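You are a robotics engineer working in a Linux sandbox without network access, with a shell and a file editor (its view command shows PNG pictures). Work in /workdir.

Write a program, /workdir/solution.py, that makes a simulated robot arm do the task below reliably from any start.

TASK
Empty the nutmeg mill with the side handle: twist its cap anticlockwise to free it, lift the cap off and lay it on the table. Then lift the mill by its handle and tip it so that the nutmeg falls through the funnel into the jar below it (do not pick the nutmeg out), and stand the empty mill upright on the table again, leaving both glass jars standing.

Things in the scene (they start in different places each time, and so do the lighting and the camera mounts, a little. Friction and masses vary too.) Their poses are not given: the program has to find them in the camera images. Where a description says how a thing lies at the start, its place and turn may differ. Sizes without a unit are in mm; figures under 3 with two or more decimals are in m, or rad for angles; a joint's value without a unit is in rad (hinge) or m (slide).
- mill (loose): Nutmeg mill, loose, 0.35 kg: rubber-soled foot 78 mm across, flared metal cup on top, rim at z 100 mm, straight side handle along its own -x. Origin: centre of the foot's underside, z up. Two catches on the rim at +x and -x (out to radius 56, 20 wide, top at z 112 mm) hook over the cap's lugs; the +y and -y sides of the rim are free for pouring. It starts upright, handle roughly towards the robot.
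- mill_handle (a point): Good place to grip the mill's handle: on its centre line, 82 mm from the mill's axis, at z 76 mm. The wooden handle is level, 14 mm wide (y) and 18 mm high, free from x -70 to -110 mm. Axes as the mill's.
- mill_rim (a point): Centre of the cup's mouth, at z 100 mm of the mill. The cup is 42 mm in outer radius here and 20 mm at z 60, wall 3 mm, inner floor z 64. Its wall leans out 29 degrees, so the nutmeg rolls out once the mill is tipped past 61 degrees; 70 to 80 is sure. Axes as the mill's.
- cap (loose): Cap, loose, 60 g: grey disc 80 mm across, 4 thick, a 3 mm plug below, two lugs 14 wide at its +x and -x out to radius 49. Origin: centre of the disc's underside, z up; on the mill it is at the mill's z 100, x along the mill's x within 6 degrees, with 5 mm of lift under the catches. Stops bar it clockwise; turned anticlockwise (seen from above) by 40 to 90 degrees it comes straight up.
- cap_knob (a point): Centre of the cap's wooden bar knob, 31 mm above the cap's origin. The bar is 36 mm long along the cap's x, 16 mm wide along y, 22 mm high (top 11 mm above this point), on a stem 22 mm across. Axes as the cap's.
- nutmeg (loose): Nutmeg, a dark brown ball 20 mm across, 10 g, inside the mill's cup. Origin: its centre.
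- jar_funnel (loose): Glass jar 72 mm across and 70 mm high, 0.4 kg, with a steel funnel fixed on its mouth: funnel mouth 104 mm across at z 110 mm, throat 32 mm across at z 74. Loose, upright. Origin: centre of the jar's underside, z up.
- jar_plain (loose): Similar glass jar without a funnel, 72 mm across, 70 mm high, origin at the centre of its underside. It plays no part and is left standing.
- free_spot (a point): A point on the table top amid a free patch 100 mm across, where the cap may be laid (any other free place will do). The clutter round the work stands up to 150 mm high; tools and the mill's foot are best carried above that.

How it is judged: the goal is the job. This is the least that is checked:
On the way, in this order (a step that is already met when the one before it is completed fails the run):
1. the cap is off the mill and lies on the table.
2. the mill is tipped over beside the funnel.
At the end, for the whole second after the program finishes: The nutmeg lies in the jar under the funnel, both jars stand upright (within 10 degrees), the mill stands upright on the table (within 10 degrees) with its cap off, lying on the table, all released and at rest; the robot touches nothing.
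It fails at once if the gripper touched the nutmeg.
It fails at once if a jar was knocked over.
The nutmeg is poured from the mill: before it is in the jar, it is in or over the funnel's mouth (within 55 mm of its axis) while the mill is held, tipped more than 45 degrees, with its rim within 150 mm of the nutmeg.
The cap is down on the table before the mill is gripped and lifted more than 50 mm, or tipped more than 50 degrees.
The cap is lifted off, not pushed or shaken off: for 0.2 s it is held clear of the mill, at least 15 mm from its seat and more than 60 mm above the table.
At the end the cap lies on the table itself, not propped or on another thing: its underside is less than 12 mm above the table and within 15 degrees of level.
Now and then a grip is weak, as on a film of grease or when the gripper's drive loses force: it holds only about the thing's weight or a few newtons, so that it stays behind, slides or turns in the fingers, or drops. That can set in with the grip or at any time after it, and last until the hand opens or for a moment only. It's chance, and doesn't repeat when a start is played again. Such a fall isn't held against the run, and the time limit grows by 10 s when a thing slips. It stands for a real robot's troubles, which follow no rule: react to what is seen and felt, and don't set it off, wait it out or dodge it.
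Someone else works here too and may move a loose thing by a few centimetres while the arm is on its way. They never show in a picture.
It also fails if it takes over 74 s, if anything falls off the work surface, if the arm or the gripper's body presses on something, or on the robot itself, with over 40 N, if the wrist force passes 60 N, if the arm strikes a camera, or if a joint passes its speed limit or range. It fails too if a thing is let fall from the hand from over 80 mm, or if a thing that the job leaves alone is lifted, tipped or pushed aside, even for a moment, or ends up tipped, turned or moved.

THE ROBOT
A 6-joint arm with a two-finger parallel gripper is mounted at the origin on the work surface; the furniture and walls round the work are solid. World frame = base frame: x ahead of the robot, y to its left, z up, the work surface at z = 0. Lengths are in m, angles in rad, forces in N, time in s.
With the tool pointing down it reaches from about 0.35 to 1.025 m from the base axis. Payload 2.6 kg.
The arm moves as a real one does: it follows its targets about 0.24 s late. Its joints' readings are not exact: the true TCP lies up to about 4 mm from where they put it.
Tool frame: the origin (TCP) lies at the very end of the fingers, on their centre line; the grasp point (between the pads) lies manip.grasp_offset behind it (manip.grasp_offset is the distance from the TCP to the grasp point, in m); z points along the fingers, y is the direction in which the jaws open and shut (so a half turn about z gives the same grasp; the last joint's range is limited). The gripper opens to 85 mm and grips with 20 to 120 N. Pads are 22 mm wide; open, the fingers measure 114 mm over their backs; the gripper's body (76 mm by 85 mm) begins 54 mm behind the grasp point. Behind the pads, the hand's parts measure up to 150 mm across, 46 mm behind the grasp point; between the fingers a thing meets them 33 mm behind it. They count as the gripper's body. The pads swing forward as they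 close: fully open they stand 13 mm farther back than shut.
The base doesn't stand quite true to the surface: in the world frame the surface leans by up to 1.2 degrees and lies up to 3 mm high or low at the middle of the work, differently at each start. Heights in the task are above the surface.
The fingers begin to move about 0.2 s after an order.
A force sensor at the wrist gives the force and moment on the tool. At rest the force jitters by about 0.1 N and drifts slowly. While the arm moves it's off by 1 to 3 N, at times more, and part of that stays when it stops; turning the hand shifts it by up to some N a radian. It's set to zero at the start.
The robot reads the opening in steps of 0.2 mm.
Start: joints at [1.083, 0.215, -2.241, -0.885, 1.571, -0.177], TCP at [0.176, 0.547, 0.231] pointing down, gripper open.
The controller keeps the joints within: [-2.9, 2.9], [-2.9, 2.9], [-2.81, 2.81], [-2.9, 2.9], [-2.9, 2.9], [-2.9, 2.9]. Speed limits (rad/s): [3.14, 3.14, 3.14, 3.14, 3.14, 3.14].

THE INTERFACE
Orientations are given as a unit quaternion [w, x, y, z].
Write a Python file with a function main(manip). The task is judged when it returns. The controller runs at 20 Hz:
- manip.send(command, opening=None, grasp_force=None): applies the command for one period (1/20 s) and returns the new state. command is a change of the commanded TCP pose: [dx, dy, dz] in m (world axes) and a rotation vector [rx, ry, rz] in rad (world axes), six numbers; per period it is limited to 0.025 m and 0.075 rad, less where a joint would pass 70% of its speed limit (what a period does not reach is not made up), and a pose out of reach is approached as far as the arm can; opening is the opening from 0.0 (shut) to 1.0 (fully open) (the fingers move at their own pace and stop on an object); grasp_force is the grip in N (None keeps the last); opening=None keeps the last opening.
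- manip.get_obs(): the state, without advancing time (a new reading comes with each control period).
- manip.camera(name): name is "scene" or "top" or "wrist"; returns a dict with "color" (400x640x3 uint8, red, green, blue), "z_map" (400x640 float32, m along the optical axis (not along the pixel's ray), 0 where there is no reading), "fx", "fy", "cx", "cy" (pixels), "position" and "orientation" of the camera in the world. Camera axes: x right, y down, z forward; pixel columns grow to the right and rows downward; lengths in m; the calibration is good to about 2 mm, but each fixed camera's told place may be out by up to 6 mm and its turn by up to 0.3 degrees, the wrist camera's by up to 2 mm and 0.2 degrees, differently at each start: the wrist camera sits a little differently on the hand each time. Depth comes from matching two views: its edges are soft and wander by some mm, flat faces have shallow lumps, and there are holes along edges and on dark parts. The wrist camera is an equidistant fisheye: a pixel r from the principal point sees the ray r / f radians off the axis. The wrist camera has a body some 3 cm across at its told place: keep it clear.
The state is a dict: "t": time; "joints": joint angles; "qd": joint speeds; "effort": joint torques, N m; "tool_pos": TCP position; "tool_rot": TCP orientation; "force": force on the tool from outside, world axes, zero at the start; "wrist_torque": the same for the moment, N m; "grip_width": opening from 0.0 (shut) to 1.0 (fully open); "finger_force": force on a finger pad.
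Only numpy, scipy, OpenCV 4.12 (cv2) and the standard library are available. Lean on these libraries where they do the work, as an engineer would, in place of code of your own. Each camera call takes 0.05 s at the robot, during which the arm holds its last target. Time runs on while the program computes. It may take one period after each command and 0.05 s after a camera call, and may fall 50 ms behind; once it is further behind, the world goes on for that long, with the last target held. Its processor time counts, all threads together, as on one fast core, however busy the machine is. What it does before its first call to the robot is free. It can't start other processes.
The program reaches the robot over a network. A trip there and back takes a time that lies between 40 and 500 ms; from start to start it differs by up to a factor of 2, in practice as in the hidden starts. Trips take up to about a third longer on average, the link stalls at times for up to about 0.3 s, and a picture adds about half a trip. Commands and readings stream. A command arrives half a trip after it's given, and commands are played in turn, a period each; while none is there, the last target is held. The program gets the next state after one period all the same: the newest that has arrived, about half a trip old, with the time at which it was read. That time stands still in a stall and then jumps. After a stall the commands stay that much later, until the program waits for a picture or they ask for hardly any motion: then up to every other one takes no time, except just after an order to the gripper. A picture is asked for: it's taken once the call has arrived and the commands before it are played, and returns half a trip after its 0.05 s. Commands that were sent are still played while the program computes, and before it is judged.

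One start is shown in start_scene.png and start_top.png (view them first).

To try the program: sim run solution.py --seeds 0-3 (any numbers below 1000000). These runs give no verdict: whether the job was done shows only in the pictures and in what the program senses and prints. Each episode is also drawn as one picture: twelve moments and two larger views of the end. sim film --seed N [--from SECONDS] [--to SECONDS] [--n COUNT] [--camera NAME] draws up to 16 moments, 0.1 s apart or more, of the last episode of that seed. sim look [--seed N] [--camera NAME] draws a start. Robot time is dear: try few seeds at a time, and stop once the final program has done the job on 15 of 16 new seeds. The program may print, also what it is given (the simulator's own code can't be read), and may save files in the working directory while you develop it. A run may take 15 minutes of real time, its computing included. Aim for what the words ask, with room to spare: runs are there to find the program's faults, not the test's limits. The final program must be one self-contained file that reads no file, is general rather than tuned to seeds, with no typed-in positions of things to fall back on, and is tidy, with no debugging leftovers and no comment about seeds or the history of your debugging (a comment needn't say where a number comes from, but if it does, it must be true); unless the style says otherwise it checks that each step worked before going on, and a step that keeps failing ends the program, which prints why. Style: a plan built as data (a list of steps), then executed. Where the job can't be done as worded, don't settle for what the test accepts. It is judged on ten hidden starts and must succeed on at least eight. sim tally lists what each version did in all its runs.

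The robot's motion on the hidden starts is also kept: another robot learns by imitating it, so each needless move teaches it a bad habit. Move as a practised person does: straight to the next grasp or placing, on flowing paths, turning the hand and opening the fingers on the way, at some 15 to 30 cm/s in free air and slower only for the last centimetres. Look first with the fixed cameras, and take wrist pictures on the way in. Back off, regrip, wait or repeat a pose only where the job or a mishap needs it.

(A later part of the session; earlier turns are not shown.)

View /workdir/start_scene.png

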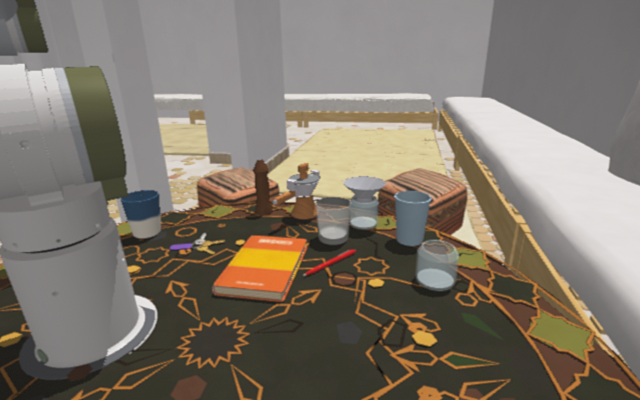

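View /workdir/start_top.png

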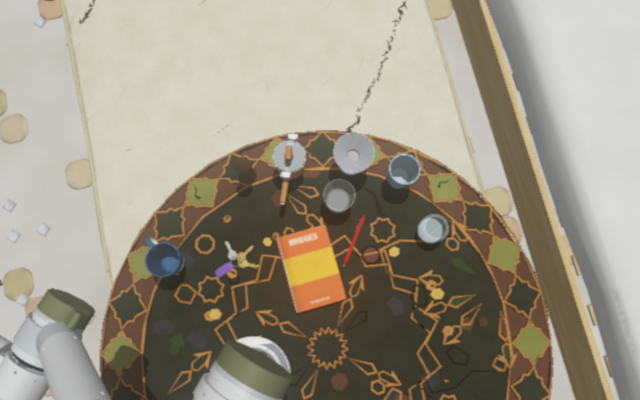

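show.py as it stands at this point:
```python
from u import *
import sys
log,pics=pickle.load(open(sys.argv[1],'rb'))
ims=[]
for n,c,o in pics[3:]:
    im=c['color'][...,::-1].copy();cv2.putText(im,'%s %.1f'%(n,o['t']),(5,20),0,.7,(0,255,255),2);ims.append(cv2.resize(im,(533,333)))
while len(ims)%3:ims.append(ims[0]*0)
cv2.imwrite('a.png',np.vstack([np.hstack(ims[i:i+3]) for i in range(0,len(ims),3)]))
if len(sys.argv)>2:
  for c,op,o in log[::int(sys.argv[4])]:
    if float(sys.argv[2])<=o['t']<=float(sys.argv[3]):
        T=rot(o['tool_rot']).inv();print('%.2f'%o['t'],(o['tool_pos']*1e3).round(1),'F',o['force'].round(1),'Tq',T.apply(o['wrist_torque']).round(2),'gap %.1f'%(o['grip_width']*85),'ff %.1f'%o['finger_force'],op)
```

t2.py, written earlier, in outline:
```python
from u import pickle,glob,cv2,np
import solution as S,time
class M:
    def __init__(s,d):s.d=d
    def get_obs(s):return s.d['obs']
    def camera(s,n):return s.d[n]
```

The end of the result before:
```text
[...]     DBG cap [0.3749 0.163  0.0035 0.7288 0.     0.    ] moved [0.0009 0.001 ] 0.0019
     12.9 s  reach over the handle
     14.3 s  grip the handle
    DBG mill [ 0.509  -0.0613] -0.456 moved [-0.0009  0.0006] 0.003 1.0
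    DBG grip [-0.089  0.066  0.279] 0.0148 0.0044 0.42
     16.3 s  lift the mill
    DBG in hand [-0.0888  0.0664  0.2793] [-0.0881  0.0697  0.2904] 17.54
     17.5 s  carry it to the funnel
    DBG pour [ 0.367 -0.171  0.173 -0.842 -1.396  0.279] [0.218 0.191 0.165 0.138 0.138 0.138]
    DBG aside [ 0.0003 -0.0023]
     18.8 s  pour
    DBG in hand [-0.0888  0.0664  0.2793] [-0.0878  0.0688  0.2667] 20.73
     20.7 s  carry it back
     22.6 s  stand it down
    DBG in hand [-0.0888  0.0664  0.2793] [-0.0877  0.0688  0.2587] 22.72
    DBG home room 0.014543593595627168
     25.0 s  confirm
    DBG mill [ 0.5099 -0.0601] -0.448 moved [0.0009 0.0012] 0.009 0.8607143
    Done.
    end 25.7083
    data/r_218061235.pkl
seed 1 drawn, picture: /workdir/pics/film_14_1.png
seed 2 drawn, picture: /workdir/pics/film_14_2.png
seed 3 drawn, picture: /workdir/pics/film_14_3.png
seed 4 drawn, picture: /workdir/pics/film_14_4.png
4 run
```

```bash
cd /workdir; sim film --seed 1 --from 6.6 --to 8.93 --n 12 --camera wrist;  python3 show.py data/r_218080334.pkl 4.2 5.6 1; ls pics
```

View /workdir/pics/film_14_1.png

View /workdir/a.png

```text
picture: /workdir/pics/part_1_1.png
4.23 [509.3  30.5 139.8] F [-0.1 -0.   0.1] Tq [-0.02  0.02  0.  ] gap 37.5 ff 0.0 0.44
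4.29 [508.6  30.7 136.4] F [ 0.3  0.1 -0.3] Tq [-0.02  0.01 -0.  ] gap 37.5 ff 0.0 0.44
4.34 [508.   30.7 134.1] F [ 0.4 -0.2 -0.2] Tq [-0.02  0.01 -0.01] gap 37.5 ff 0.0 0.44
4.39 [507.6  30.8 132.4] F [ 0.  -0.3 -0. ] Tq [-0.02  0.01 -0.  ] gap 37.5 ff 0.0 0.0
4.42 [507.4  30.8 131.8] F [ 0.1 -0.2  0.1] Tq [-0.03  0.    0.  ] gap 37.5 ff 0.0 0.0
4.48 [507.2  30.9 130.7] F [0.1 0.2 0.3] Tq [-0.02 -0.   -0.01] gap 37.5 ff 0.0 0.0
4.53 [507.1  30.8 130.2] F [-0.1  0.1  0.5] Tq [-0.03  0.02 -0.  ] gap 37.5 ff 0.0 0.0
4.58 [507.   30.8 129.8] F [0.1 0.2 0.6] Tq [-0.03  0.01 -0.  ] gap 37.5 ff 0.0 0.0
4.62 [506.9  30.8 129.6] F [ 0.2 -0.   0.4] Tq [-0.03  0.02 -0.  ] gap 36.8 ff 0.0 0.0
4.67 [506.8  30.8 129.4] F [0.3 0.  0.4] Tq [-0.03  0.02  0.  ] gap 31.5 ff 0.0 0.0
4.72 [506.7  30.7 129.2] F [ 0.4 -0.2  0.5] Tq [-0.02  0.01 -0.01] gap 24.2 ff 0.0 0.0
4.73 [506.7  30.7 129.2] F [ 0.4 -0.   0.5] Tq [-0.02  0.01 -0.  ] gap 21.7 ff 0.0 0.0
4.73 [506.7  30.7 129.2] F [ 0.4 -0.   0.5] Tq [-0.02  0.01 -0.  ] gap 21.7 ff 0.0 0.0
4.73 [506.7  30.7 129.2] F [ 0.4 -0.   0.5] Tq [-0.02  0.01 -0.  ] gap 21.7 ff 0.0 0.0
4.92 [506.8  30.7 129.2] F [-0.6 -0.2  3.3] Tq [-0.11 -0.16 -0.01] gap 15.4 ff 22.6 0.44
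4.98 [506.8  30.7 129.1] F [-0.9 -0.2  4.3] Tq [-0.15 -0.23  0.  ] gap 15.4 ff 22.7 0.44
5.03 [506.8  30.7 129.1] F [-1.3 -0.1  4.7] Tq [-0.18 -0.27  0.  ] gap 15.4 ff 22.8 0.44
5.08 [506.9  30.7 129.1] F [-1. -0.  5.] Tq [-0.16 -0.26  0.  ] gap 15.4 ff 22.8 0.44
5.14 [506.8  30.7 129.1] F [ 0.  -0.3  5.2] Tq [-0.07 -0.06 -0.  ] gap 15.4 ff 22.8 0.44
5.17 [506.8  30.7 129.1] F [ 0.2 -0.2  5. ] Tq [-0.04 -0.03  0.01] gap 15.4 ff 22.8 0.44
5.24 [506.8  30.7 129.1] F [ 1.2 -0.3  1.8] Tq [ 0.01  0.11 -0.  ] gap 15.9 ff 4.1 0.44
5.29 [505.9  30.9 128.2] F [-0.3  0.3 -0.7] Tq [-0.03 -0.01 -0.01] gap 22.6 ff 0.0 0.44
5.33 [505.8  30.8 128.1] F [-0.2 -0.1 -0.1] Tq [-0.03 -0.    0.01] gap 28.6 ff 0.0 0.44
5.39 [505.9  30.9 128.2] F [-0.1  0.1  0.4] Tq [-0.01  0.03  0.  ] gap 36.7 ff 0.0 0.44
5.44 [505.8  30.9 128.1] F [-0.4  0.1  0.2] Tq [-0.03  0.01 -0.  ] gap 37.3 ff 0.0 0.44
5.49 [505.8  30.9 128.1] F [-0.3  0.1  0.3] Tq [-0.02  0.02  0.  ] gap 37.5 ff 0.0 0.44
5.53 [505.9  30.9 128.2] F [-0.3  0.1  0.4] Tq [-0.02  0.02  0.01] gap 37.5 ff 0.0 0.44
5.58 [505.8  30.9 128.1] F [-0.5  0.2  0.3] Tq [-0.03  0.02  0.01] gap 37.5 ff 0.0 0.44
film_10_0.png
film_14_1.png
film_14_2.png
film_14_3.png
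film_14_4.png
film_9_0.png
look_1.png
look_10.png
look_11.png
look_12.png
look_13.png
look_2.png
look_3.png
look_4.png
look_5.png
look_6.png
look_7.png
look_8.png
look_9.png
part_0_0.png
part_1_1.png
```

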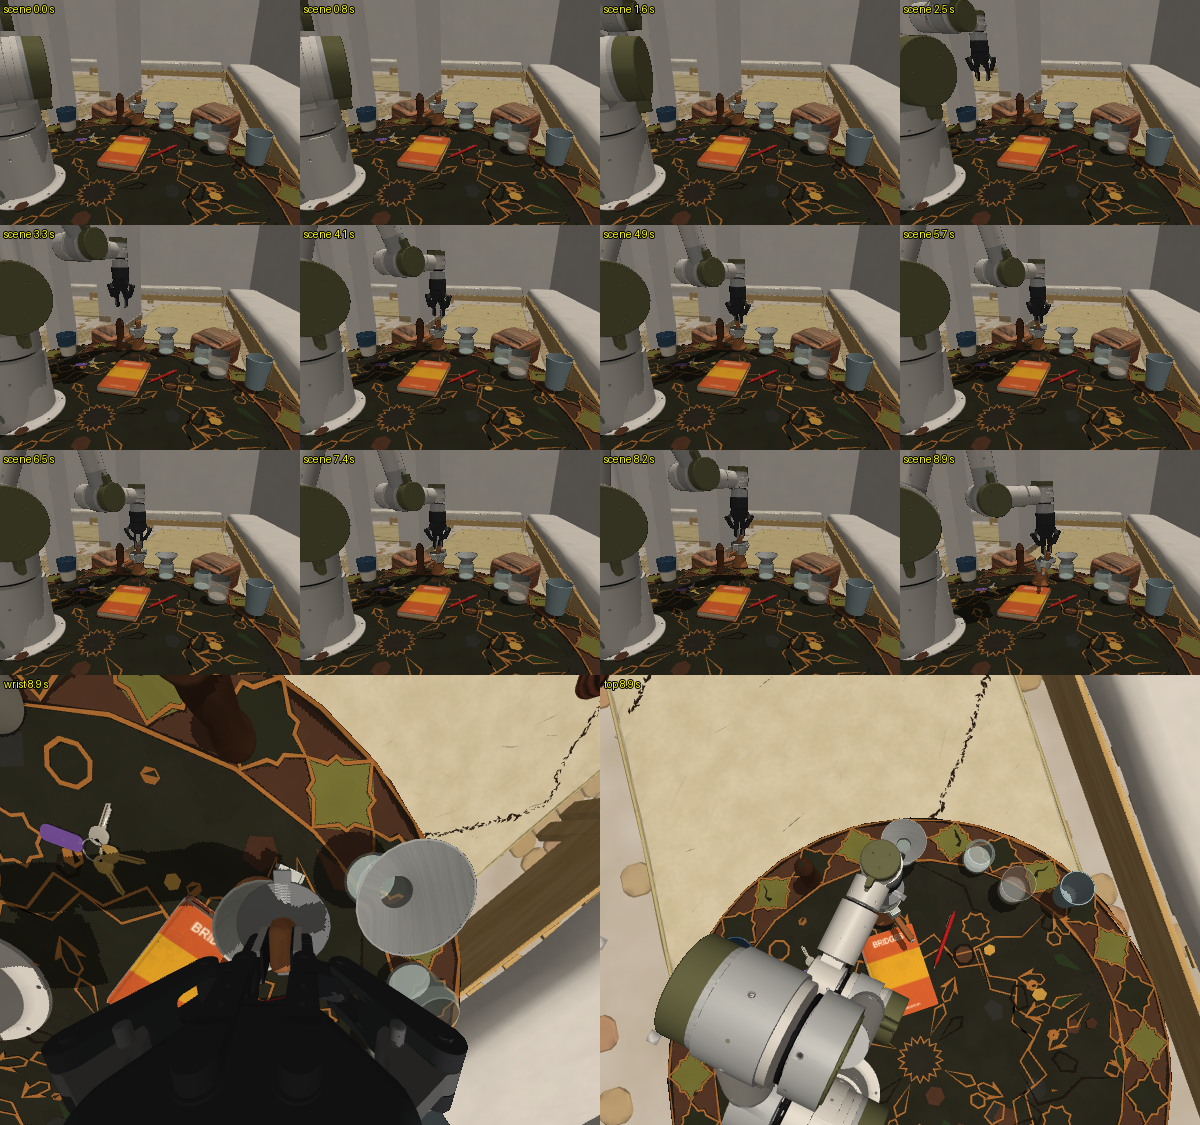

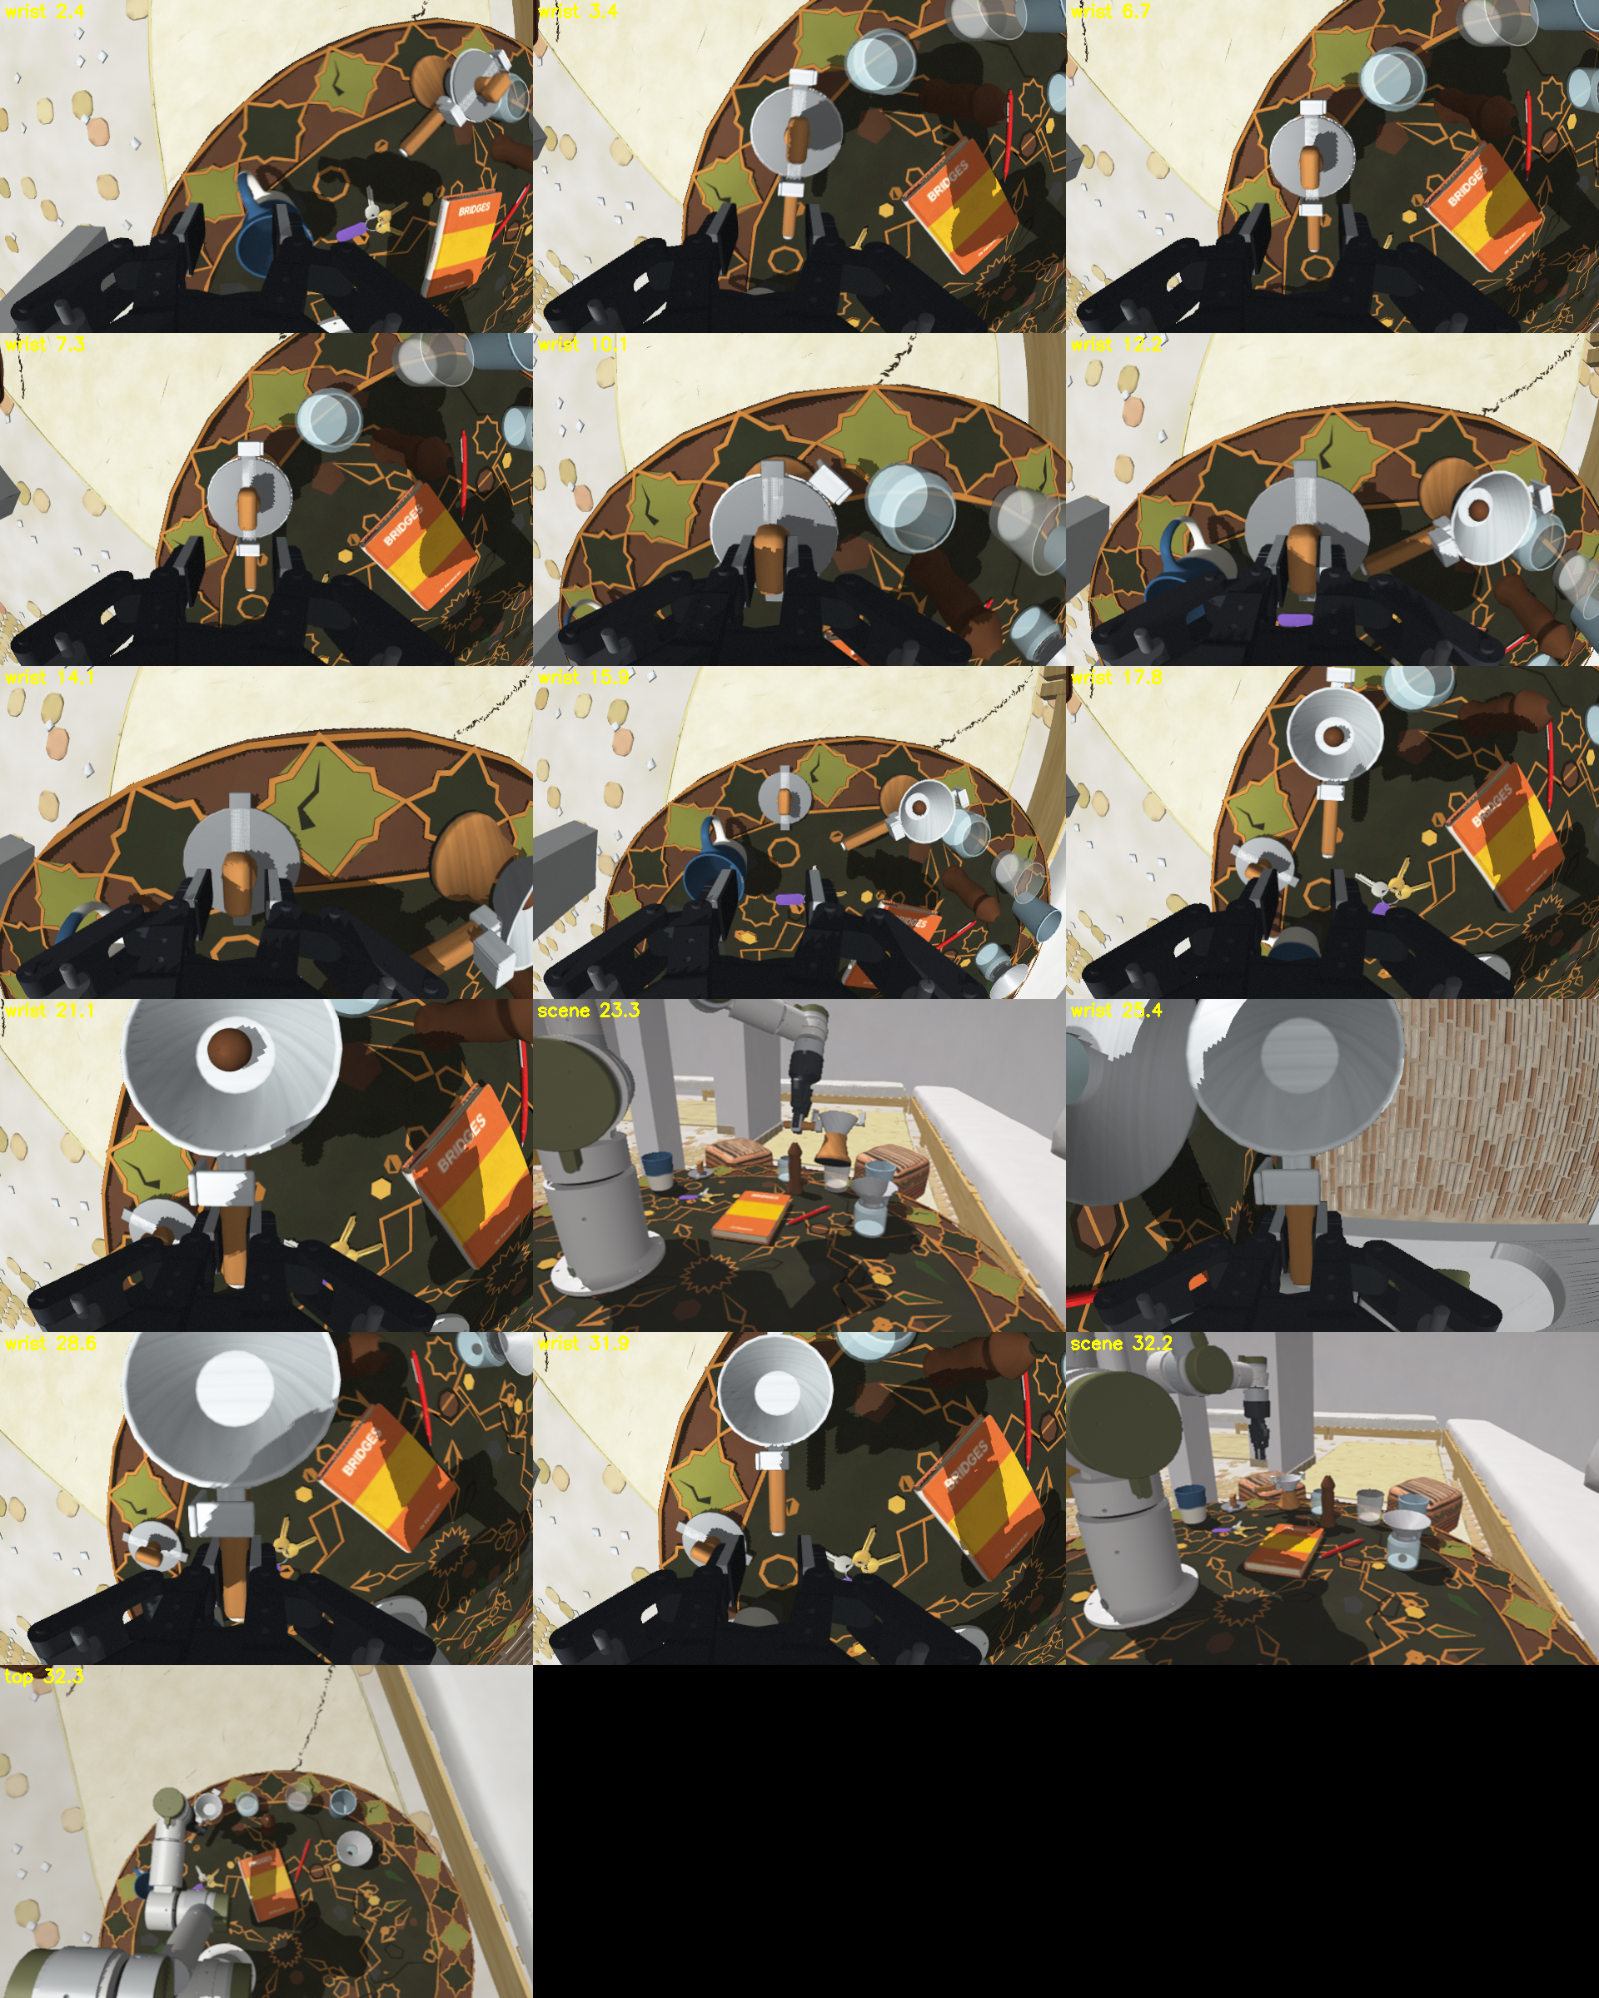

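```bash
cd /workdir; sim film --seed 1 --from 4.8 --to 8.55 --n 16 --camera wrist
```

View /workdir/pics/part_2_1.png

```text
picture: /workdir/pics/part_2_1.png
```

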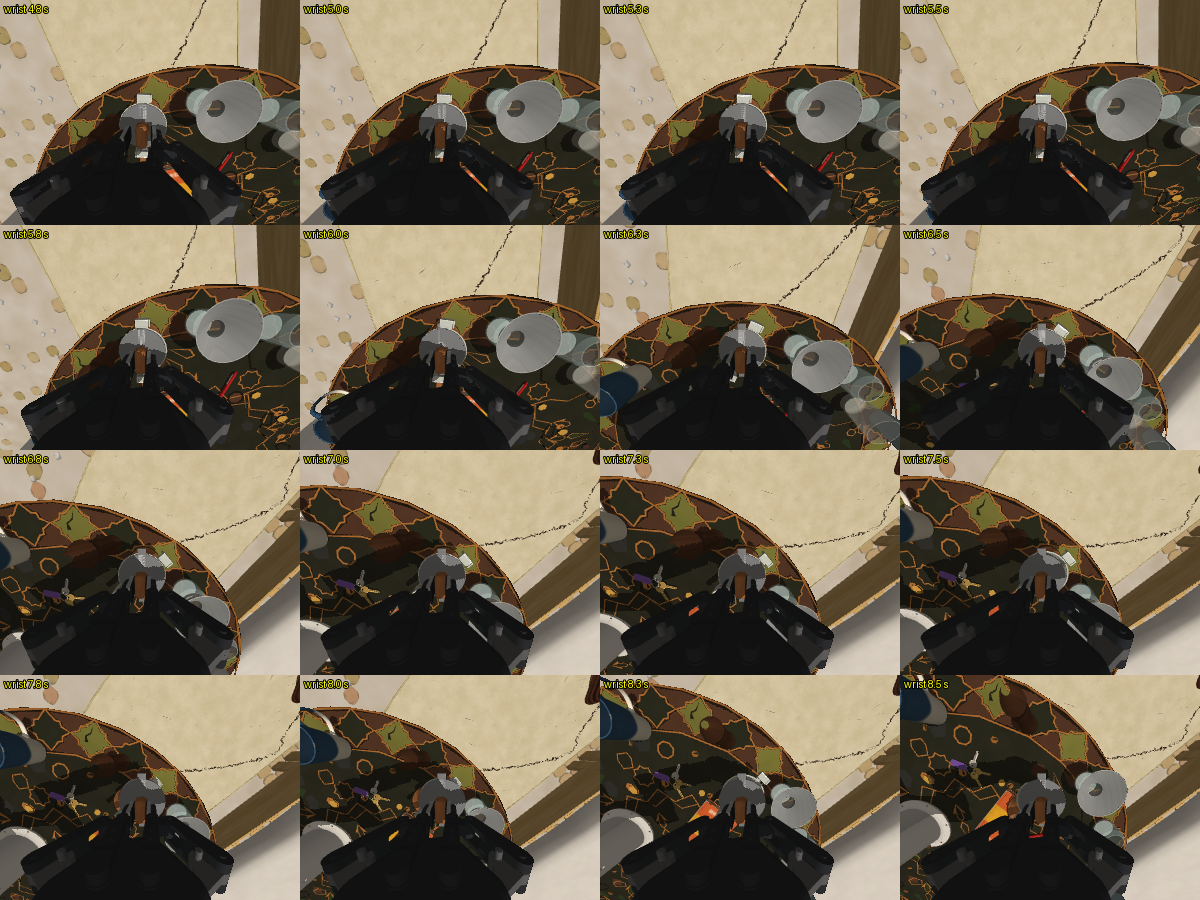

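```bash
cd /workdir; cat > t5.py <<'E'
from t2 import *
import sys
from scipy.spatial.transform import Rotation as R
def load(f):
    log,pics=pickle.load(open(f,'rb'));p,r=S.forward_kinematics(S.START_JOINTS);po=[]
    for c,op,o in log:
        p=p+c[:3];r=R.from_rotvec(c[3:])*r;po.append(np.r_[p,(r*R.from_euler('x',np.pi)).as_euler('ZXY')])
    po=np.array(po);return log,po,S.inverse_kinematics(po)[0],np.array([o['joints'] for _,_,o in log]),np.array([o['t'] for _,_,o in log])
if __name__=='__main__':
  for f,t0,t1 in(('data/r_217731428.pkl',4.9,7.9),('data/r_218061235.pkl',4.9,7.6),('data/r_218080334.pkl',8.4,11.2)):
    log,po,qc,qm,t=load(f);print(f)
    for i in range(len(t)):
        if t0<t[i]<t1 and (i%4==0 or t[i]>t1-1):
            o=log[i][2];print('%.2f'%t[i],'cmd',(po[i,:3]*1e3).round(1),'meas',(o['tool_pos']*1e3).round(1),'qc',((qc[i]-qc[np.searchsorted(t,t1-1.3)])*1e3).round(1)[:4],'qm',((qm[i]-qc[np.searchsorted(t,t1-1.3)])*1e3).round(1)[:4],o['effort'].round()[:4],o['force'].round(1))
E
python3 t5.py
```

```text
data/r_217731428.pkl
4.97 cmd [ 560.4 -109.5  130.2] meas [ 562.3 -109.6  141.2] qc [ 0.  0.  0. -0.] qm [  1.  -29.4   9.7  39.4] [-10. -24.   7. -10.] [ 0.2 -1.  -0.9]
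5.18 cmd [ 560.4 -109.5  130.2] meas [ 561.3 -109.5  133. ] qc [ 0.  0.  0. -0.] qm [ 0.5 -6.9  3.3 10.3] [ -8. -24.   6. -10.] [-0.  -1.3 -0.5]
5.38 cmd [ 560.4 -109.5  130.2] meas [ 561.4 -109.7  131.7] qc [ 0.  0.  0. -0.] qm [ 0.3 -2.2  1.8  2.1] [ -9. -20.   5. -10.] [ 0.4 -0.8  0.2]
5.56 cmd [ 560.4 -109.5  130.2] meas [ 561.5 -109.8  131.6] qc [ 0.  0. -0. -0.] qm [ 0.4 -1.4  1.4 -0.3] [ -9. -18.   5.  -9.] [-1.4 -0.2  6.2]
5.78 cmd [ 560.4 -109.5  130.2] meas [ 561.7 -109.8  131.6] qc [ 0.  0.  0. -0.] qm [ 0.3 -1.   1.5 -1. ] [ -9. -18.   5.  -9.] [ 0.1 -0.6  5.5]
5.98 cmd [ 560.4 -109.5  130.2] meas [ 561.7 -109.8  131.6] qc [ 0.  0.  0. -0.] qm [ 0.3 -0.9  1.5 -1.2] [ -9. -18.   4.  -9.] [ 0.5 -0.   5.8]
6.18 cmd [ 560.4 -109.5  130.2] meas [ 561.7 -109.9  131.6] qc [ 0.  0. -0. -0.] qm [ 0.3 -0.9  1.5 -1.3] [ -9. -18.   4.  -9.] [-0.1 -0.5  5.8]
6.38 cmd [ 560.4 -109.5  130.2] meas [ 561.7 -109.9  131.6] qc [ 0.  0.  0. -0.] qm [ 0.3 -0.9  1.4 -1.3] [ -9. -18.   4.  -9.] [-0.3 -0.8  5.5]
6.58 cmd [ 560.4 -109.5  130.2] meas [ 561.7 -110.   131.6] qc [0. 0. 0. 0.] qm [ 0.2 -0.9  1.4 -1.3] [ -9. -18.   4.  -9.] [-0.9 -0.7  5.1]
6.78 cmd [ 560.4 -109.5  130.7] meas [ 561.7 -110.   131.6] qc [-0.  -1.4  0.2  1.6] qm [ 0.2 -0.9  1.4 -1.3] [ -9. -18.   4.  -9.] [-1.  -0.7  5. ]
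6.92 cmd [ 560.4 -109.5  135.1] meas [ 561.7 -110.   131.6] qc [ -0.1 -14.1   2.   16.1] qm [ 0.2 -0.9  1.4 -1.3] [ -9. -20.   4.  -9.] [-0.9 -0.3  5.3]
6.98 cmd [ 560.4 -109.6  137.5] meas [ 561.7 -110.   131.6] qc [ -0.2 -21.    3.   24.1] qm [ 0.3 -0.9  1.5 -1.4] [ -9. -28.   5.  -8.] [-0.5 -0.3  5. ]
7.03 cmd [ 560.4 -109.6  140.4] meas [ 561.7 -110.   131.6] qc [ -0.2 -29.4   4.4  33.8] qm [ 0.2 -0.9  1.4 -1.3] [ -9. -40.   6.  -6.] [-0.5 -0.6  4.8]
7.08 cmd [ 560.4 -109.7  144.1] meas [ 561.7 -110.   131.6] qc [ -0.3 -39.7   6.1  45.8] qm [ 0.3 -0.9  1.5 -1.4] [ -9. -59.   7.  -3.] [-0.5 -0.3  4.8]
7.13 cmd [ 560.5 -109.7  148.5] meas [ 561.7 -110.   131.6] qc [ -0.4 -52.3   8.5  60.7] qm [ 0.2 -1.1  1.5 -0.9] [-10. -72.   9.  -0.] [ 0.4 -0.4  4.9]
7.17 cmd [ 560.5 -109.8  153.7] meas [ 561.1 -109.8  131.7] qc [ -0.5 -66.7  11.3  78. ] qm [ 0.1 -3.   1.6  3.6] [ -8. -75.  10.  -1.] [ 1.1 -0.6  2.7]
7.23 cmd [ 560.5 -109.9  159.3] meas [ 559.4 -108.9  132.2] qc [ -0.6 -82.1  14.7  96.7] qm [ 0.  -8.7  0.8 14.2] [ -8. -75.  15.  -2.] [ 0.3  0.6 -1.7]
7.28 cmd [ 560.5 -110.   165. ] meas [ 558.4 -108.4  133.3] qc [ -0.7 -97.6  18.3 115.9] qm [  0.  -14.4   0.5  22.5] [ -9. -77.  19.  -3.] [ 0.2  0.1 -2.4]
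7.33 cmd [ 560.4 -109.7  170.6] meas [ 557.9 -108.4  136.3] qc [  -0.3 -112.9   21.7  134.6] qm [ -0.2 -23.6   0.8  32.4] [ -8. -76.  27.  -2.] [ 0.6 -0.3 -1.6]
7.38 cmd [ 559.9 -108.1  175.9] meas [ 557.7 -108.3  140.8] qc [   2.  -128.    23.3  151.3] qm [ -0.1 -36.7   2.   46.3] [ -9. -74.  28.  -2.] [ 0.2  0.1 -1.2]
7.42 cmd [ 558.8 -104.3  180.6] meas [ 558.  -108.4  144.7] qc [   7.5 -143.1   22.   165. ] qm [ -0.2 -47.1   4.1  58.1] [ -9. -73.  27.  -2.] [-0.5  0.3 -1.6]
7.48 cmd [557.  -98.  184.6] meas [ 558.9 -108.8  151.2] qc [  16.9 -158.2   17.1  175.1] qm [ -0.3 -63.1   8.3  75.8] [ -8. -70.  26.  -2.] [ 0.4  0.1 -1.2]
7.53 cmd [554.5 -89.5 188.1] meas [ 559.5 -109.   156. ] qc [  29.7 -173.3    9.4  182.3] qm [ -0.3 -75.1  11.2  88.9] [ -6. -68.  25.  -2.] [ 0.8  0.2 -0.7]
7.58 cmd [551.6 -79.6 191.2] meas [ 559.5 -109.   162.2] qc [  44.8 -188.3    0.4  188.2] qm [ -0.2 -91.9  14.3 107.9] [  3. -67.  25.  -2.] [ 1.1 -0.1 -1.4]
7.62 cmd [548.6 -69.5 194.2] meas [ 559.  -108.9  166.5] qc [  60.7 -203.3   -8.5  194. ] qm [  -0.3 -104.1   15.6  121. ] [ 11. -67.  25.  -2.] [ 0.2 -0.2 -1.7]
7.67 cmd [545.6 -59.3 197.2] meas [ 558.4 -108.1  170.6] qc [  76.9 -218.1  -16.8  200.4] qm [   0.6 -116.3   16.   133.2] [ 15. -67.  24.  -2.] [-0.1 -1.2 -1.4]
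7.72 cmd [542.6 -49.1 200.2] meas [ 557.7 -105.   175.6] qc [  93.4 -232.8  -24.5  207.1] qm [   5.5 -131.1   15.5  146.8] [ 15. -67.  16.  -3.] [-0.2 -0.7 -1.8]
7.78 cmd [539.6 -38.9 203.2] meas [558.1 -98.3 183.1] qc [ 110.2 -247.4  -31.6  214.4] qm [  16.9 -151.2   15.1  161.6] [ 13. -66.   4.  -2.] [ 1.2 -0.2 -0.9]
7.83 cmd [536.6 -28.7 206.1] meas [557.6 -92.6 187.5] qc [ 127.4 -261.6  -38.2  221.8] qm [  26.  -164.2   12.2  168.8] [ 13. -63.   3.  -2.] [ 1.1 -0.9 -0.1]
7.88 cmd [533.6 -18.5 208.8] meas [555.1 -83.9 190.9] qc [ 144.9 -275.   -44.4  228.7] qm [  39.4 -179.3    5.4  177.9] [ 11. -62.   6.  -2.] [0.8 0.2 0.2]
data/r_218061235.pkl
5.11 cmd [512.  -61.6 128.4] meas [512.4 -61.6 129. ] qc [0. 0. 0. 0.] qm [ 0.4 -0.8  0.9  0.9] [ -8. -16.   4. -10.] [ 0.  -0.5 -0.3]
5.30 cmd [512.  -61.6 128.4] meas [512.7 -61.6 129.1] qc [0. 0. 0. 0.] qm [ 0.4 -0.5  1.   0.2] [ -8. -15.   3. -10.] [0.1 0.7 2.5]
5.51 cmd [512.  -61.6 128.4] meas [512.7 -61.6 129.1] qc [0. 0. 0. 0.] qm [ 0.4 -0.4  1.1 -0. ] [ -8. -14.   2. -10.] [-0.2  0.8  4. ]
5.70 cmd [512.  -61.6 128.4] meas [512.8 -61.6 129. ] qc [0. 0. 0. 0.] qm [ 0.4 -0.2  1.3 -0.2] [ -8. -14.   1. -10.] [1.1 0.4 4.5]
5.91 cmd [512.  -61.6 128.4] meas [512.8 -61.7 129. ] qc [-0.  0.  0. -0.] qm [ 0.4 -0.2  1.2 -0.2] [ -8. -14.   1.  -9.] [-0.1  0.5  3.7]
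6.11 cmd [512.  -61.6 128.4] meas [512.8 -61.8 129. ] qc [0. 0. 0. 0.] qm [ 0.4 -0.1  1.2 -0.6] [ -9. -14.   1.  -9.] [-0.1  0.3  3.6]
6.47 cmd [512.  -61.6 128.4] meas [512.7 -61.9 129.1] qc [0. 0. 0. 0.] qm [ 0.3 -0.2  0.8 -0.8] [ -9. -14.   2.  -9.] [-0.9 -0.6  4.5]
6.62 cmd [512.  -61.6 128.4] meas [512.7 -61.9 129.1] qc [ 0.  0.  0. -0.] qm [ 0.3 -0.2  0.8 -0.9] [ -9. -14.   2. -10.] [-0.6 -0.5  5.5]
6.64 cmd [512.  -61.6 128.4] meas [512.7 -61.9 129.1] qc [ 0.  0.  0. -0.] qm [ 0.3 -0.2  0.8 -0.9] [ -9. -14.   2.  -9.] [-0.6 -0.9  5.6]
6.64 cmd [512.  -61.6 128.4] meas [512.7 -61.9 129.1] qc [ 0.  0.  0. -0.] qm [ 0.3 -0.2  0.8 -0.9] [ -9. -14.   2.  -9.] [-0.6 -0.9  5.6]
6.78 cmd [512.  -61.6 128.4] meas [512.7 -61.9 129.1] qc [ 0.  0.  0. -0.] qm [ 0.3 -0.2  0.8 -0.9] [ -9. -14.   2. -10.] [-0.7 -0.4  5.1]
6.83 cmd [512.  -61.6 128.5] meas [512.7 -61.9 129.1] qc [ 0.  -0.3  0.   0.4] qm [ 0.3 -0.2  0.8 -0.9] [ -9. -14.   2.  -9.] [-0.5 -0.1  5.7]
6.88 cmd [512.  -61.6 128.9] meas [512.7 -61.9 129.1] qc [ 0.  -1.7  0.2  2. ] qm [ 0.3 -0.2  0.8 -0.9] [ -9. -14.   2.  -9.] [-0.4 -0.6  5.2]
6.92 cmd [512.  -61.6 129.8] meas [512.7 -61.9 129.1] qc [ 0.  -5.   0.7  5.7] qm [ 0.3 -0.2  0.8 -0.9] [ -9. -14.   2.  -9.] [-0.2 -0.5  5.8]
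6.97 cmd [512.  -61.5 131.4] meas [512.7 -61.9 129.1] qc [  0.  -10.4   1.5  11.8] qm [ 0.3 -0.2  0.8 -0.9] [ -9. -15.   2.  -9.] [-0.3 -0.9  5.5]
7.03 cmd [512.  -61.5 133.6] meas [512.7 -61.9 129.1] qc [  0.1 -18.1   2.6  20.7] qm [ 0.3 -0.2  0.8 -0.9] [ -9. -20.   3.  -9.] [-0.7 -0.7  5.6]
7.08 cmd [512.1 -61.5 136.7] meas [512.7 -61.9 129.1] qc [  0.1 -28.7   4.2  33. ] qm [ 0.3 -0.2  0.8 -0.9] [ -9. -30.   3.  -7.] [-0.8 -0.9  5.7]
7.12 cmd [512.1 -61.5 140.8] meas [512.7 -61.9 129.1] qc [  0.2 -42.6   6.5  49.1] qm [ 0.3 -0.2  0.8 -0.9] [ -9. -45.   4.  -5.] [-0.6 -0.9  5.5]
7.17 cmd [512.2 -61.5 145.9] meas [512.7 -61.9 129.1] qc [  0.3 -59.7   9.6  69.4] qm [ 0.3 -0.2  0.8 -0.9] [ -9. -65.   6.  -1.] [-0.4 -0.9  5.3]
7.22 cmd [512.3 -61.5 151.8] meas [512.2 -61.7 129.2] qc [  0.4 -79.5  13.5  93.1] qm [ 0.1 -2.4  0.9  3.3] [ -8. -73.   9.  -1.] [ 1.6 -0.7  2.5]
7.28 cmd [512.4 -61.5 158.2] meas [510.6 -61.  129.6] qc [   0.5 -100.4   18.1  118.5] qm [ 0.3 -8.2  0.3 13.7] [ -8. -75.  15.  -2.] [ 0.7  0.2 -0.4]
7.33 cmd [512.5 -61.4 164.6] meas [509.  -60.4 130.9] qc [   0.5 -121.1   23.   144.1] qm [  0.4 -17.1  -0.1  26.7] [ -8. -77.  23.  -3.] [ 0.8  0.8 -1.7]
7.38 cmd [512.4 -61.1 170.9] meas [508.4 -60.4 134.3] qc [   1.1 -141.5   27.6  169.1] qm [  0.2 -29.8   0.5  40.7] [ -8. -75.  26.  -2.] [ 0.1 -0.2 -2. ]
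7.42 cmd [511.7 -59.8 177. ] meas [508.9 -60.3 139.1] qc [   3.2 -162.2   30.6  192.7] qm [  0.5 -45.1   3.1  57.1] [ -8. -70.  25.  -2.] [ 0.3  0.9 -1.3]
7.47 cmd [510.  -56.7 183. ] meas [509.4 -60.6 143.7] qc [   7.9 -184.2   30.5  214.7] qm [  0.3 -59.    6.   72.3] [ -7. -67.  24.  -2.] [ 0.5  0.3 -0.9]
7.53 cmd [507.  -51.6 188.8] meas [509.8 -60.7 150. ] qc [  15.7 -208.    27.1  235.2] qm [  0.4 -79.6  10.2  96.2] [ -6. -66.  24.  -2.] [ 0.5  0.2 -0.9]
7.58 cmd [502.9 -44.8 194.5] meas [509.8 -60.7 155.7] qc [  26.5 -233.5   20.9  254.7] qm [  0.4 -98.2  13.8 118.1] [ -1. -66.  25.  -2.] [ 0.1  0.2 -0.7]
data/r_218080334.pkl
8.47 cmd [507.1  30.7 128.2] meas [508.1  30.  129.9] qc [-0. -0.  0.  0.] qm [-1.1 -4.5  2.3  5.9] [  8. -17.   3. -10.] [ 0.5 -0.5  0.1]
8.68 cmd [507.1  30.7 128.2] meas [507.8  30.7 129. ] qc [-0. -0.  0.  0.] qm [ 0.1 -1.4  1.3  1.7] [  8. -16.   3. -10.] [ 0.1 -0.4 -0.1]
8.88 cmd [507.1  30.7 128.2] meas [507.9  30.7 129. ] qc [ 0. -0.  0.  0.] qm [ 0.4 -0.9  1.3  0.6] [  8. -14.   2. -10.] [-0.6 -0.8  2.7]
9.07 cmd [507.1  30.7 128.2] meas [508.1  30.8 129. ] qc [-0. -0.  0.  0.] qm [ 0.4 -0.5  1.4 -0.1] [  8. -14.   0.  -9.] [-0.7 -0.5  3.9]
9.28 cmd [507.1  30.7 128.2] meas [508.   30.8 129. ] qc [0. 0. 0. 0.] qm [ 0.4 -0.4  1.1 -0.4] [  8. -13.   1.  -9.] [ 0.2 -0.5  5.2]
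9.48 cmd [507.1  30.7 128.2] meas [508.   30.8 129. ] qc [ 0. -0.  0.  0.] qm [ 0.4 -0.5  1.  -0.5] [  8. -13.   1.  -9.] [-0.7 -0.1  5.9]
9.62 cmd [507.1  30.7 128.2] meas [507.9  30.7 129. ] qc [-0. -0.  0.  0.] qm [ 0.4 -0.5  1.  -0.5] [  7. -13.   1.  -9.] [-0.9 -0.4  6.4]
10.10 cmd [507.1  30.7 128.2] meas [507.9  30.6 129. ] qc [0. 0. 0. 0.] qm [ 0.3 -0.5  0.7 -0.9] [  7. -12.   1.  -9.] [-0.7 -0.9  5.9]
10.26 cmd [507.1  30.7 128.2] meas [507.9  30.6 129. ] qc [-0.  0.  0.  0.] qm [ 0.3 -0.5  0.7 -0.9] [  7. -12.   1.  -9.] [-1.3 -1.1  6.4]
10.30 cmd [507.1  30.7 128.2] meas [507.9  30.6 129. ] qc [-0.  0.  0. -0.] qm [ 0.3 -0.5  0.7 -0.9] [  7. -12.   1.  -9.] [-0.8 -0.9  6. ]
10.35 cmd [507.1  30.7 128.2] meas [507.9  30.6 129. ] qc [-0.  0.  0. -0.] qm [ 0.3 -0.5  0.7 -0.9] [  7. -12.   1.  -9.] [-1.2 -0.7  6.2]
10.40 cmd [507.1  30.7 128.3] meas [507.9  30.6 129. ] qc [-0.  -0.3  0.   0.4] qm [ 0.3 -0.5  0.7 -0.9] [  7. -12.   1.  -9.] [-1.6 -0.7  6.4]
10.43 cmd [507.1  30.7 128.7] meas [507.9  30.6 129. ] qc [-0.  -1.8  0.2  2. ] qm [ 0.3 -0.5  0.7 -0.9] [  7. -12.   1.  -9.] [-1.4 -1.   6.5]
10.50 cmd [507.1  30.7 129.7] meas [507.9  30.6 129. ] qc [-0.1 -5.3  0.6  5.9] qm [ 0.3 -0.5  0.7 -0.9] [  7. -13.   1.  -9.] [-1.6 -0.8  6.3]
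10.56 cmd [507.1  30.7 131.2] meas [507.9  30.6 129. ] qc [ -0.1 -11.    1.3  12.3] qm [ 0.3 -0.5  0.7 -0.9] [  7. -15.   2.  -9.] [-1.2 -0.9  6.2]
10.61 cmd [507.1  30.6 133.5] meas [507.9  30.6 129. ] qc [ -0.2 -19.2   2.3  21.5] qm [ 0.3 -0.5  0.7 -0.9] [  7. -22.   2.  -8.] [-1.  -1.1  6. ]
10.65 cmd [507.1  30.6 136.6] meas [507.9  30.6 129. ] qc [ -0.3 -30.5   3.7  34.2] qm [ 0.3 -0.5  0.7 -0.9] [  7. -33.   2.  -7.] [-0.8 -0.7  6.1]
10.70 cmd [507.1  30.5 140.6] meas [507.9  30.6 129. ] qc [ -0.5 -45.2   5.8  51. ] qm [ 0.3 -0.5  0.7 -1. ] [  7. -54.   3.  -4.] [-0.6 -0.3  6.2]
10.75 cmd [507.   30.4 145.7] meas [507.8  30.6 129. ] qc [ -0.7 -63.5   8.5  72. ] qm [ 0.3 -0.7  0.7 -0.4] [  7. -67.   5.  -0.] [ 0.5 -0.6  5. ]
10.80 cmd [507.   30.3 151.6] meas [507.1  30.7 129.2] qc [ -0.9 -84.5  12.1  96.6] qm [ 0.1 -3.7  0.8  5.2] [  6. -73.   8.  -1.] [ 1.2 -0.9  2. ]
10.85 cmd [507.   30.2 158. ] meas [505.3  31.2 129.5] qc [  -1.1 -106.8   16.3  123.1] qm [  0.4 -10.1   0.1  16.4] [  6. -76.  13.  -2.] [-0.3 -0.5 -1.3]
10.89 cmd [507.   30.1 164.4] meas [504.1  31.3 130.9] qc [  -1.3 -128.9   20.9  149.9] qm [  0.3 -18.2  -0.1  27.5] [  5. -78.  19.  -3.] [-0.4 -0.3 -1.5]
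10.96 cmd [506.7  30.3 170.5] meas [503.4  31.3 135.8] qc [  -1.  -149.8   25.1  174.9] qm [  0.3 -36.9   0.7  47.3] [  4. -72.  24.  -2.] [ 0.7 -1.3 -1.1]
10.99 cmd [505.7  31.7 175.6] meas [503.6  31.4 139. ] qc [   1.5 -168.5   26.9  195.4] qm [  0.4 -47.8   2.2  58.9] [  4. -70.  24.  -2.] [ 0.4 -0.8 -0.9]
11.05 cmd [503.4  35.1 179.3] meas [503.9  31.3 145.1] qc [   7.7 -183.9   24.7  208.5] qm [  0.3 -68.6   5.5  81.8] [  4. -67.  23.  -2.] [-0.   0.2 -0.2]
11.10 cmd [499.6  40.9 181.3] meas [504.   31.4 150.5] qc [  18.2 -195.9   17.6  213.1] qm [  0.4 -87.5   8.8 103.3] [  5. -65.  23.  -2.] [-0.6 -0.2 -0.6]
11.15 cmd [494.4  48.6 181.9] meas [504.1  31.4 156.2] qc [  32.7 -204.7    6.4  210.5] qm [   0.4 -106.9   12.   125. ] [  9. -59.  23.  -2.] [-0.1  0.3 -0.8]
```

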